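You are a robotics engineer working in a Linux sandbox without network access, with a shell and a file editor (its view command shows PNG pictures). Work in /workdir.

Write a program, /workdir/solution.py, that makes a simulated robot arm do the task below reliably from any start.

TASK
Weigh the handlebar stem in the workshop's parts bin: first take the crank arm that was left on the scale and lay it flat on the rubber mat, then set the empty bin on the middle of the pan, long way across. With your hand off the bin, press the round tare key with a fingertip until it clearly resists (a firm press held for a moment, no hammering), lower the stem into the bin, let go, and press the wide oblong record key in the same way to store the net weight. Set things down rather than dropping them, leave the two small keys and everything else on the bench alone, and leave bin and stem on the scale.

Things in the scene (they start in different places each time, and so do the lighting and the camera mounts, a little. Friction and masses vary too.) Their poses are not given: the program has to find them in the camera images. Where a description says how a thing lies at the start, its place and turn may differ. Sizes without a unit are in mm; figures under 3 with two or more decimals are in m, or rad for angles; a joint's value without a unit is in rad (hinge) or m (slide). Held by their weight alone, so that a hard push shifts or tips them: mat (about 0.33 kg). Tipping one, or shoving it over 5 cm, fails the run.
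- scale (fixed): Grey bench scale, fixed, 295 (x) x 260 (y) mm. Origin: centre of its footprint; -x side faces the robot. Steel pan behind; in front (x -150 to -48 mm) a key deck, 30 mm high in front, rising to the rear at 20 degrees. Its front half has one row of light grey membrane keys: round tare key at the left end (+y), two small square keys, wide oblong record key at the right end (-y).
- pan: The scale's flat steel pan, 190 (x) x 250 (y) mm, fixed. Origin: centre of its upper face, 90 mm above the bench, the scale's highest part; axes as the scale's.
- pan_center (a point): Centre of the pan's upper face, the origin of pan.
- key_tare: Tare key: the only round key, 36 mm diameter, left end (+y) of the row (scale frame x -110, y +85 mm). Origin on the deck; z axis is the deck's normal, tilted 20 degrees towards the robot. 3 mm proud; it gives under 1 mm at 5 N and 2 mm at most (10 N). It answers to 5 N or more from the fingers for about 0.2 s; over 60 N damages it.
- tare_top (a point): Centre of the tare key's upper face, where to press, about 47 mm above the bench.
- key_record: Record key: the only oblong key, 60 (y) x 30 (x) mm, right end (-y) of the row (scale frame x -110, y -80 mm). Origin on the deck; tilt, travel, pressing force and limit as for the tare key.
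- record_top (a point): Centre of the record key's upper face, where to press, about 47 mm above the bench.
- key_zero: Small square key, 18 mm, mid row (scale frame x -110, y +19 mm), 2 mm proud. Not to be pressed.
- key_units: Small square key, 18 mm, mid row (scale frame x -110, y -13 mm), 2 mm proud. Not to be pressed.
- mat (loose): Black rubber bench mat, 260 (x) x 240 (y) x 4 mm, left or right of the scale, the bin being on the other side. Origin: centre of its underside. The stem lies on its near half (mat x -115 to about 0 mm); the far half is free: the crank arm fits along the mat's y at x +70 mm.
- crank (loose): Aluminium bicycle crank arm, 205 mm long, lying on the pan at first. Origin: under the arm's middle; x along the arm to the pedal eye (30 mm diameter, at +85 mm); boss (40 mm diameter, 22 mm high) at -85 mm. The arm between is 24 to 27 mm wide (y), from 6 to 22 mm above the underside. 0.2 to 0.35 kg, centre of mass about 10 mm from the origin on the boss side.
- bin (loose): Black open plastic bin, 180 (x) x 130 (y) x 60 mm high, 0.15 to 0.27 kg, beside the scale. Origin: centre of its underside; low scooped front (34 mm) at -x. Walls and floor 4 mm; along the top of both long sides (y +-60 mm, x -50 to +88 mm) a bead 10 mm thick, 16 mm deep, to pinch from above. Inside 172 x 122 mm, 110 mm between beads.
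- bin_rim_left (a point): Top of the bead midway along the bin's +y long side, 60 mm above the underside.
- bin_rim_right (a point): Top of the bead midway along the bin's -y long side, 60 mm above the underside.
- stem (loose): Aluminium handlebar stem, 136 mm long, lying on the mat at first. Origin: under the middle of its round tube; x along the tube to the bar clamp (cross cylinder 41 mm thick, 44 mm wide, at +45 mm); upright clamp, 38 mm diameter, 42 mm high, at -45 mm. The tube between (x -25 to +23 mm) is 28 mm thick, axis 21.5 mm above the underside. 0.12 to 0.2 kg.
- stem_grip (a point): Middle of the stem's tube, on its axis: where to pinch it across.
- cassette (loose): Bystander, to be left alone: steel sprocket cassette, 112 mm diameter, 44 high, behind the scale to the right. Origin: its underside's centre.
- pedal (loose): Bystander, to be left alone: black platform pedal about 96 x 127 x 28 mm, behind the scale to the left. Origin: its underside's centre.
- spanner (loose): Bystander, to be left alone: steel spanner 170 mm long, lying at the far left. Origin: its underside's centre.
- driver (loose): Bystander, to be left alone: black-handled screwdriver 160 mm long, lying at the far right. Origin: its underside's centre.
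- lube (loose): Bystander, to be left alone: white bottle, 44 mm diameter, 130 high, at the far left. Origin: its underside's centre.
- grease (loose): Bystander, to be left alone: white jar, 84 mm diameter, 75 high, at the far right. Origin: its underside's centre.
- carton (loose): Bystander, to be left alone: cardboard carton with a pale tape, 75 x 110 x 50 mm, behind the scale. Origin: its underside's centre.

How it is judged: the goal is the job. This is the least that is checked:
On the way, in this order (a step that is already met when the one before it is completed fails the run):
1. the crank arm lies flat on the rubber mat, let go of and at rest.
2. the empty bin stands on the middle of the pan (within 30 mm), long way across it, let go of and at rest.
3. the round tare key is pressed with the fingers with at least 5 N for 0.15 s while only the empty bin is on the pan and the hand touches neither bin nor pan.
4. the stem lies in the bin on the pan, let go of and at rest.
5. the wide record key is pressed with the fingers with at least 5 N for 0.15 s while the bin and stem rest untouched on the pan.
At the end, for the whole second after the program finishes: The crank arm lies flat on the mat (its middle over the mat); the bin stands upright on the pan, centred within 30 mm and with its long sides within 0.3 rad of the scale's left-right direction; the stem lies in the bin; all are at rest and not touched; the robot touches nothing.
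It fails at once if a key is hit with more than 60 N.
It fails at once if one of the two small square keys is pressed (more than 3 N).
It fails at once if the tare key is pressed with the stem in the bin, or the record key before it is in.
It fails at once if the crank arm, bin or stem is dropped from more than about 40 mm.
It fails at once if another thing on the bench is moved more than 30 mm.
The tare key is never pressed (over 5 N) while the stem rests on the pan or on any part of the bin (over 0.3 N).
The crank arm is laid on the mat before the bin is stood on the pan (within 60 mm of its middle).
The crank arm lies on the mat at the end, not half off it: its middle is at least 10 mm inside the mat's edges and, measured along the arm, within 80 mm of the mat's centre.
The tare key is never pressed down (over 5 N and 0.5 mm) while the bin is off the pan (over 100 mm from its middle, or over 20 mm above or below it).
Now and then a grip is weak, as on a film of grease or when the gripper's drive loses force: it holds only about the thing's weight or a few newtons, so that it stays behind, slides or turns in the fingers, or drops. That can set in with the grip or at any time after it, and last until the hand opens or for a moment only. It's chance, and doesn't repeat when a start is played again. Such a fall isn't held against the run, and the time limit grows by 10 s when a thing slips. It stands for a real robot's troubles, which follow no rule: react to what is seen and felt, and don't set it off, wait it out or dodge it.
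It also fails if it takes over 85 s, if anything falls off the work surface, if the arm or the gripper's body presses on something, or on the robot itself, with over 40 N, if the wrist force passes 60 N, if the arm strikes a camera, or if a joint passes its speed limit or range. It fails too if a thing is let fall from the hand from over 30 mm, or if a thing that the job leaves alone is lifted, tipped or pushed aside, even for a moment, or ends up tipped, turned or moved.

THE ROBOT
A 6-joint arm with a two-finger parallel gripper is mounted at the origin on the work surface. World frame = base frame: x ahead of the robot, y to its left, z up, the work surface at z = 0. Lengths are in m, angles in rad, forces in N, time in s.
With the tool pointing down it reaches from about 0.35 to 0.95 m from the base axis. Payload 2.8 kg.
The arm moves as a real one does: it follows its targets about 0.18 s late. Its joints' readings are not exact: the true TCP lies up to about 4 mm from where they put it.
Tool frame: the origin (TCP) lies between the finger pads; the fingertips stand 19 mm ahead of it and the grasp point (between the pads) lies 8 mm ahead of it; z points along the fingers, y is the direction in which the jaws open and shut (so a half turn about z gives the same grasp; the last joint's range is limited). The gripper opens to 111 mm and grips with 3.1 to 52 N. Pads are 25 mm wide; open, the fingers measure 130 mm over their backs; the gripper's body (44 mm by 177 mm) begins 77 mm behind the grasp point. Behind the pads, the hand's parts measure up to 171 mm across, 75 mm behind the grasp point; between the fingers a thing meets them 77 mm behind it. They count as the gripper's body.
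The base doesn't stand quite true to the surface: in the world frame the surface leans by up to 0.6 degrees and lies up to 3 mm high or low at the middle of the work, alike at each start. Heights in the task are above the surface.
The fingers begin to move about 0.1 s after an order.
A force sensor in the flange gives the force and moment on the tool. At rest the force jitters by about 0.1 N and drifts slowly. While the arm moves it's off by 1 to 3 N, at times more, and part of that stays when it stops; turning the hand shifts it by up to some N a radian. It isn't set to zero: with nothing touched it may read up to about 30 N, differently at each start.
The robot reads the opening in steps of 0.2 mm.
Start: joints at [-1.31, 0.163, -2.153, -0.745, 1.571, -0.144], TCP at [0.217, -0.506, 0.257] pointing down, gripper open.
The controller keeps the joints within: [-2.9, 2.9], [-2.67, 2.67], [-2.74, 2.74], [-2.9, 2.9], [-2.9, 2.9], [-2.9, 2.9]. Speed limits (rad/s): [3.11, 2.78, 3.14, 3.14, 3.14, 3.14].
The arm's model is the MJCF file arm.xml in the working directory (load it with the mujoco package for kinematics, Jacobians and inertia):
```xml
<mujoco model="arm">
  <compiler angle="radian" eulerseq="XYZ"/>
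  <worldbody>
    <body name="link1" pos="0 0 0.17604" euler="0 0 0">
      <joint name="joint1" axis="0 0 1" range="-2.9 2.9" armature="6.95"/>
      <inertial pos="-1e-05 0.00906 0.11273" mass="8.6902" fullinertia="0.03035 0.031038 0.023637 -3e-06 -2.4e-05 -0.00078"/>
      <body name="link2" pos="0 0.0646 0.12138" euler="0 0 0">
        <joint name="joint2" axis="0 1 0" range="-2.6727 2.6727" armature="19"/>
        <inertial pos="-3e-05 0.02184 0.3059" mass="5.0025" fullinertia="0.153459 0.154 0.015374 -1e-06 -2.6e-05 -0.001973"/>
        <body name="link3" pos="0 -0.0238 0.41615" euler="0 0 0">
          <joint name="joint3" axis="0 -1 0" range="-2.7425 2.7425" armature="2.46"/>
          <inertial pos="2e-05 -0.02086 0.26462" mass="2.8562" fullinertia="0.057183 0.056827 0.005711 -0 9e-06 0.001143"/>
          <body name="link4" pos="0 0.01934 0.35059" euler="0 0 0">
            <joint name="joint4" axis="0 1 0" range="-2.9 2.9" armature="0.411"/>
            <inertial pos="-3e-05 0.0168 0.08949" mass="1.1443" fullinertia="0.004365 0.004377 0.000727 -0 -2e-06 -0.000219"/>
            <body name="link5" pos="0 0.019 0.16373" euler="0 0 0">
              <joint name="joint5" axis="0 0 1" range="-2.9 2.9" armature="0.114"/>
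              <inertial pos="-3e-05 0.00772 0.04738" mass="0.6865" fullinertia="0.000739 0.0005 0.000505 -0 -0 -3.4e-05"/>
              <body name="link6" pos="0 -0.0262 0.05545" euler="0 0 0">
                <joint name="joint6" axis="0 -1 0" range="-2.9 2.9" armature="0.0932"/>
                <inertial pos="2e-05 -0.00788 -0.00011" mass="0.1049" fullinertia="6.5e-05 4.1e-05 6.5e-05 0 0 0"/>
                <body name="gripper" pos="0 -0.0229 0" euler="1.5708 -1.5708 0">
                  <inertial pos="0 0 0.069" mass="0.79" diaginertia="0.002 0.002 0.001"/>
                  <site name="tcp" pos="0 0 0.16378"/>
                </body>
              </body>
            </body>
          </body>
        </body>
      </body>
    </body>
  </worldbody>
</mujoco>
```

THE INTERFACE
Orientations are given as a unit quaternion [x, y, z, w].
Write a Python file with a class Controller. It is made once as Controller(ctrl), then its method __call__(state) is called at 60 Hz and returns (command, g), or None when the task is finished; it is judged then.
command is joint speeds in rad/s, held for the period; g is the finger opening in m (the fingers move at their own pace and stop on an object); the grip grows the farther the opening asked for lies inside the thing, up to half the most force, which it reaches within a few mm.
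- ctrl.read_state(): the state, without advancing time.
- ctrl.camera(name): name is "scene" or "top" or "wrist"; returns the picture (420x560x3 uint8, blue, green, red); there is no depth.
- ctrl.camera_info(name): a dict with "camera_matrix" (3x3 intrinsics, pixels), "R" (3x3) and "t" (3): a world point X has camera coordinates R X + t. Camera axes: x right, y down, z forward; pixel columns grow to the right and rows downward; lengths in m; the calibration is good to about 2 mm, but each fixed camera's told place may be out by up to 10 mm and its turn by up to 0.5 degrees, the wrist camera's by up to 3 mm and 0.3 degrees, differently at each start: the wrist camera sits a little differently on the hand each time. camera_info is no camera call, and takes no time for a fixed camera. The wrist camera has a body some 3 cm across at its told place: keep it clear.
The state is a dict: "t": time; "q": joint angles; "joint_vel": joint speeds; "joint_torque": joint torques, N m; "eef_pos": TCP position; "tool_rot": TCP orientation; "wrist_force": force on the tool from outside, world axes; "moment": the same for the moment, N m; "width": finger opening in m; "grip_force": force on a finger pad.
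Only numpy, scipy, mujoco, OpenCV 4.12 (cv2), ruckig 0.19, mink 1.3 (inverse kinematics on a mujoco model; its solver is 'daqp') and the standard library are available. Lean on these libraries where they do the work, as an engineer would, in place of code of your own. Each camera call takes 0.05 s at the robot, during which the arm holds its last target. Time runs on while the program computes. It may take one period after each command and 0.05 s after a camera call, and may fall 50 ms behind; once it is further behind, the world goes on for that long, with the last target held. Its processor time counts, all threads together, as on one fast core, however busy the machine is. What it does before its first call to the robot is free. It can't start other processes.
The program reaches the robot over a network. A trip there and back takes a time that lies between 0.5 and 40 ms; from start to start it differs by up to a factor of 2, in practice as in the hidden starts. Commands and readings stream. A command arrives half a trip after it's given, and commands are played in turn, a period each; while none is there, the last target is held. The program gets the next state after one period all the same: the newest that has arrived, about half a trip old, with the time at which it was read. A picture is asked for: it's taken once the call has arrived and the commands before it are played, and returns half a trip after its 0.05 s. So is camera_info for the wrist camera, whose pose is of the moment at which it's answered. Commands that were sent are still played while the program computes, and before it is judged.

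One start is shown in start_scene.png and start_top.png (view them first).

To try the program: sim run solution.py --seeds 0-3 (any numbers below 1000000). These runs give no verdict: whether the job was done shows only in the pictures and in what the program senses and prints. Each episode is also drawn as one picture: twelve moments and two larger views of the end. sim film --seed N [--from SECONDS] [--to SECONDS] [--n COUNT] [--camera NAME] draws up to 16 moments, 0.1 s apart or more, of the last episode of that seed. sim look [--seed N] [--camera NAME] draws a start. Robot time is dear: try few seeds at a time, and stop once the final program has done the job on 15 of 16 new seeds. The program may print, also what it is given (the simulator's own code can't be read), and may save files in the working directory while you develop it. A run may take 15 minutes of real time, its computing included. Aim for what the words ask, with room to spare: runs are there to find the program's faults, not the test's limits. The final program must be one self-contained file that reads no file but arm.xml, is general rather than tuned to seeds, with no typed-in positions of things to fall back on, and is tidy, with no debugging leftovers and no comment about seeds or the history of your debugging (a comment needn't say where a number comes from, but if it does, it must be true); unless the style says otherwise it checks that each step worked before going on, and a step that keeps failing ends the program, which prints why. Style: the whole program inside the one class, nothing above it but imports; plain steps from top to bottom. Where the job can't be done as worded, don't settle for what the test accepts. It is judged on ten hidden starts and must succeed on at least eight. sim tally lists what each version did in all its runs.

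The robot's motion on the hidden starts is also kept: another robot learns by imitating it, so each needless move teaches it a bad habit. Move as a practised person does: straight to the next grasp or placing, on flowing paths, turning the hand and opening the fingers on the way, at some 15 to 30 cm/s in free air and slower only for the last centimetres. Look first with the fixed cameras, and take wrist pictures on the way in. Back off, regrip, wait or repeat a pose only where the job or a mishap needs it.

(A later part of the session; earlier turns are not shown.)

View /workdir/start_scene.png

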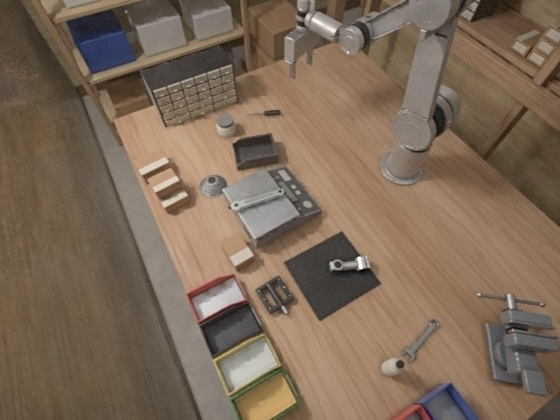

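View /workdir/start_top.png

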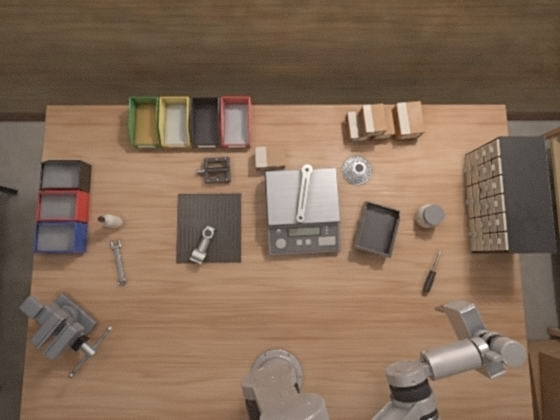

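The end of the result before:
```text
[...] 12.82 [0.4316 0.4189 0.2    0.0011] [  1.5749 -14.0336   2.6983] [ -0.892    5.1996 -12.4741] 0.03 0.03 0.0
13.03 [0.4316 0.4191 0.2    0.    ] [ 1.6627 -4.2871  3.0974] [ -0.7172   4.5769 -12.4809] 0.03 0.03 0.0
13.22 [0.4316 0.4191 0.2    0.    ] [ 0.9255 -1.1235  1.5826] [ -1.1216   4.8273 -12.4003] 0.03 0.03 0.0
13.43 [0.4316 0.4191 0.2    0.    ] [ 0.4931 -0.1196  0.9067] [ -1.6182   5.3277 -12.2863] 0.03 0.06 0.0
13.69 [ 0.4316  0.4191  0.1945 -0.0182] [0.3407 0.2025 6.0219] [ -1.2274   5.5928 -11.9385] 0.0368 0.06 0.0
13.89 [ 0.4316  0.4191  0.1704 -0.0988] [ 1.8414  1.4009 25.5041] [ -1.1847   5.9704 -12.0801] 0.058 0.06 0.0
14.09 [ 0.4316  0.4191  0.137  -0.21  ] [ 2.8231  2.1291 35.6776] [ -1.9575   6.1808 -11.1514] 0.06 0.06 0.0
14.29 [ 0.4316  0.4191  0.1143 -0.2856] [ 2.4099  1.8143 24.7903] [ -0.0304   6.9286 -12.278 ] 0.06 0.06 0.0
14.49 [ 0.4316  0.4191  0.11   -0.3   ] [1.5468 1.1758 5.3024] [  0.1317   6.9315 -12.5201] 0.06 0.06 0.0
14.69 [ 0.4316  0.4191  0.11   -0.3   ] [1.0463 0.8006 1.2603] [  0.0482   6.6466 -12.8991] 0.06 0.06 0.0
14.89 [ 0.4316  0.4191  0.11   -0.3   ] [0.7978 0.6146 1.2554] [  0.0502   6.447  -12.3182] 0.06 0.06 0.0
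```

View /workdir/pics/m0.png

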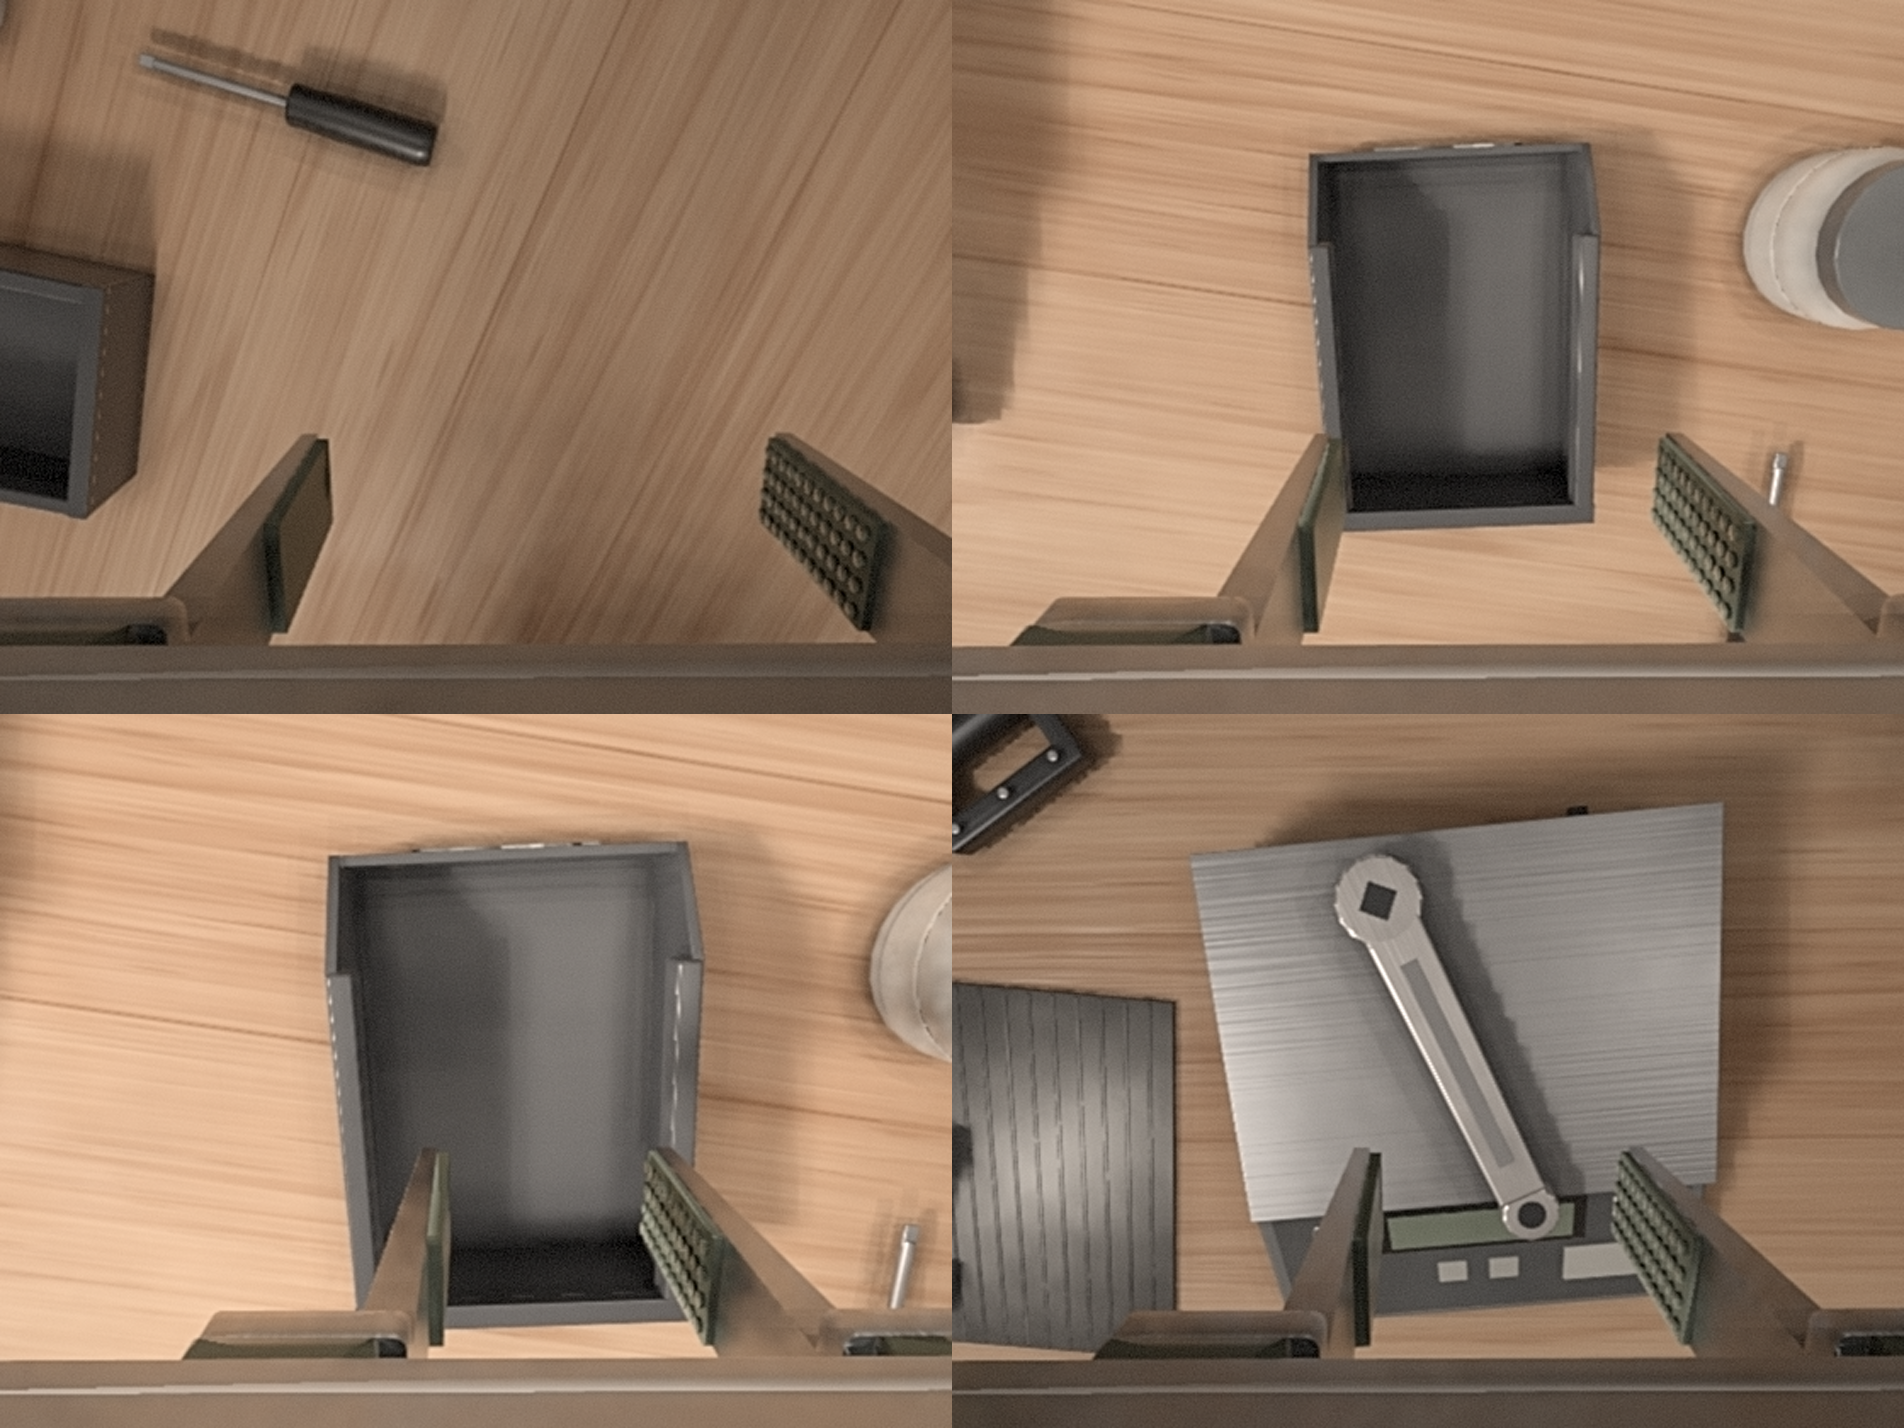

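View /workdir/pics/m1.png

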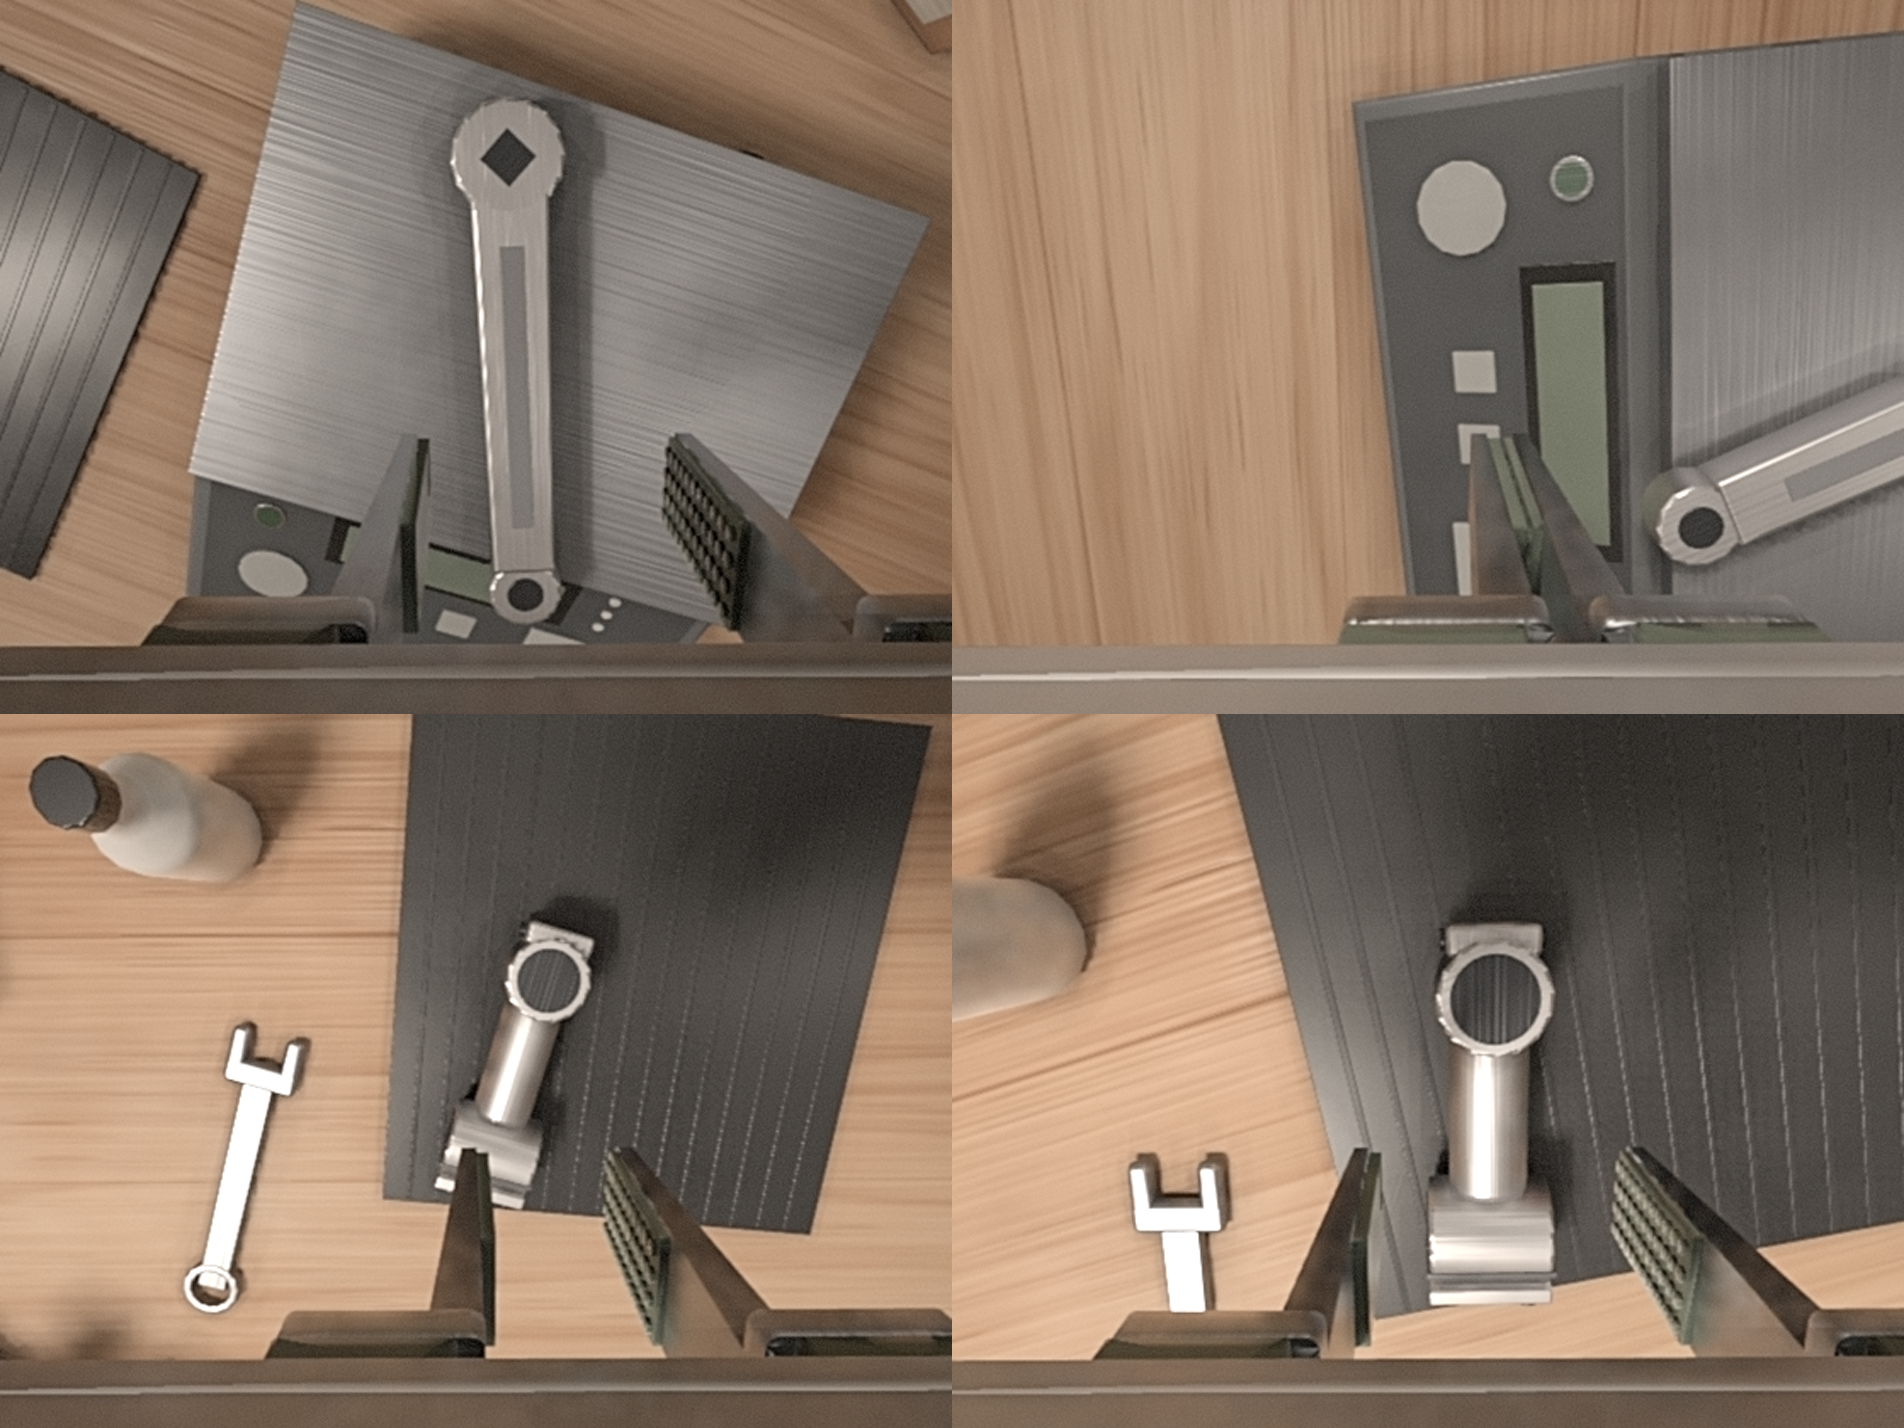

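```bash
cd /workdir; cat > meas.py <<'E'
import pickle,cv2,numpy as np
np.set_printoptions(precision=1,suppress=True,linewidth=200)
from scipy.spatial.transform import Rotation as Ro
P,L=pickle.load(open('data/ex.pkl','rb'))
def ray(k,u,v):
    i=P[k][1]; u=(u%952+.5)/1.7-.5; v=(v%714+.5)/1.7-.5
    R=i['R']; return -R.T@i['t'], R.T@np.linalg.solve(i['camera_matrix'],[u,v,1])
def bp(k,u,v,z):
    C,d=ray(k,u,v); return (C+d*(z-C[2])/d[2])*1e3
def rel(k,pts,z,a,b,xa):
    A=bp(k,*a,z);B=bp(k,*b,z);e=(B-A)/np.linalg.norm(B-A);n=np.cross([0,0,1],e)
    for p in pts: 
        X=bp(k,*p[:2],p[2] if len(p)>2 else z)-A; print(p,round(X@e+xa,1),round(X@n,1))
c=[bp(3,*p,.09) for p in [(1191,855),(1723,802),(1716,1182),(1252,1221)]];print(c,[np.linalg.norm(c[i]-c[i-1]) for i in range(4)])
pc=np.mean(c,0);ex=(c[0]+c[1]-c[2]-c[3]);ex/=np.linalg.norm(ex);ey=np.cross([0,0,1],ex)
n=np.array([0,0,np.cos(.349)])-ex*np.sin(.349)
K=bp(5,1461,207,.047);print('key',(K-pc)@ex,(K-pc)@ey, (bp(4,273,573,.047)-pc)@ex)
for p in [(1353,102),(1640,59),(1532,284),(1602,282),(1610,546),(1473,371),(1571,177)]:
    C,d=ray(5,*p);C=C*1e3;X=C+d*((K-3*n-C)@n)/(d@n);print(p,(X-pc)@ex,(X-pc)@ey,X[2])
print('crank');rel(4,[(508,157),(526,595),(508,128),(535,157),(508,98),(500,247),(524,247),(512,527),(533,527),(510,595),(543,595),(492,595),(472,215),(549,215),(494,560),(553,560)],.112,(508,157),(526,595),-85)
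print('stem');rel(7,[(1450,997),(1540,997),(1436,997),(1554,997),(1446,925,.03),(1541,925,.03),(1449,1100,.0255),(1529,1100,.0255),(1428,1240,.04),(1553,1240,.04),(1430,1302,.035),(1550,1302,.035),(1435,1178,.0255)],.046,(1495,997),(1490,1250),-45)
print('bin');rel(2,[(329,856,.034),(688,842,.034),(327,975),(351,975),(703,960),(679,960),(450,1328),(450,1306)],.06,(327,975),(357,1305),-50)
print('fingers')
for k,pts in [(0,[(316,436),(328,440),(303,436),(770,437),(783,433)]),(5,[(1473,436),(1527,434)])]:
  st=P[k][2];Rt=Ro.from_quat(st['tool_rot']).as_matrix()
  for p in pts:
    C,d=ray(k,*p);C=Rt.T@(C-st['eef_pos']);d=Rt.T@d;print(p,(C+d*(.019-C[2])/d[2])*1e3)
D=[pickle.load(open(f'data/s{i}.pkl','rb')) for i in range(8)]
cv2.imwrite('pics/m0.png',cv2.resize(np.vstack([np.hstack([D[2*i+j]['wrist'][0][240:400,100:] for j in range(2)]) for i in range(4)]),None,fx=2,fy=2))
E
python meas.py
```

View /workdir/pics/m0.png

```text
[array([660.6, 175. ,  90. ]), array([683.6, -74.1,  90. ]), array([494.2, -90.9,  90. ]), array([471.9, 158.2,  90. ])] [np.float64(189.40864654623007), np.float64(250.22755304397808), np.float64(190.15299898095128), np.float64(250.13921018113663)]
key -155.273619611362 84.8533469339092 -158.7960423781037
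(1353, 102) -193.8460808231543 128.7164792231152 29.77119187705557
(1640, 59) -92.08217401730423 128.58256087612375 66.80263612886898
(1532, 284) -130.34235029673803 53.44891037901952 52.87992394703912
(1602, 282) -105.53880584068739 53.11148879484138 61.90582618096178
(1610, 546) -104.96308383311512 -56.95407010105072 62.11532892213137
(1473, 371) -155.18762057404263 18.226356325808723 43.83883786776187
(1571, 177) -115.01455604398998 92.11709162377589 58.45764178620206
crank
(508, 157) -85.0 0.0
(526, 595) 86.0 0.0
(508, 128) -94.5 0.4
(535, 157) -84.5 9.3
(508, 98) -104.1 0.8
(500, 247) -54.5 -4.2
(524, 247) -54.0 4.4
(512, 527) 55.3 -4.4
(533, 527) 55.7 3.9
(510, 595) 85.6 -6.5
(543, 595) 86.4 6.9
(492, 595) 85.2 -13.8
(472, 215) -66.2 -13.5
(549, 215) -64.7 13.6
(494, 560) 69.4 -12.3
(553, 560) 70.8 11.4
stem
(1450, 997) -45.1 -14.0
(1540, 997) -44.9 14.0
(1436, 997) -45.1 -18.3
(1554, 997) -44.9 18.3
(1446, 925, 0.03) -66.6 -14.7
(1541, 925, 0.03) -66.3 16.2
(1449, 1100, 0.0255) -6.0 -13.4
(1529, 1100, 0.0255) -5.8 14.9
(1428, 1240, 0.04) 40.9 -21.2
(1553, 1240, 0.04) 41.2 22.7
(1430, 1302, 0.035) 68.6 -20.5
(1550, 1302, 0.035) 68.8 23.6
(1435, 1178, 0.0255) 23.6 -18.4
bin
(329, 856, 0.034) -91.2 -0.8
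(688, 842, 0.034) -90.9 131.4
(327, 975) -50.0 0.0
(351, 975) -49.7 8.3
(703, 960) -50.0 130.0
(679, 960) -50.3 121.7
(450, 1328) 90.8 36.1
(450, 1306) 80.9 36.6
fingers
(316, 436) [  8.6 -56.6  19. ]
(328, 440) [  7.5 -53.6  19. ]
(303, 436) [  8.6 -59.9  19. ]
(770, 437) [ 8.1 59.8 19. ]
(783, 433) [ 9.2 63.  19. ]
(1473, 436) [ 8.4 -4.  19. ]
(1527, 434) [ 9.   9.8 19. ]
```

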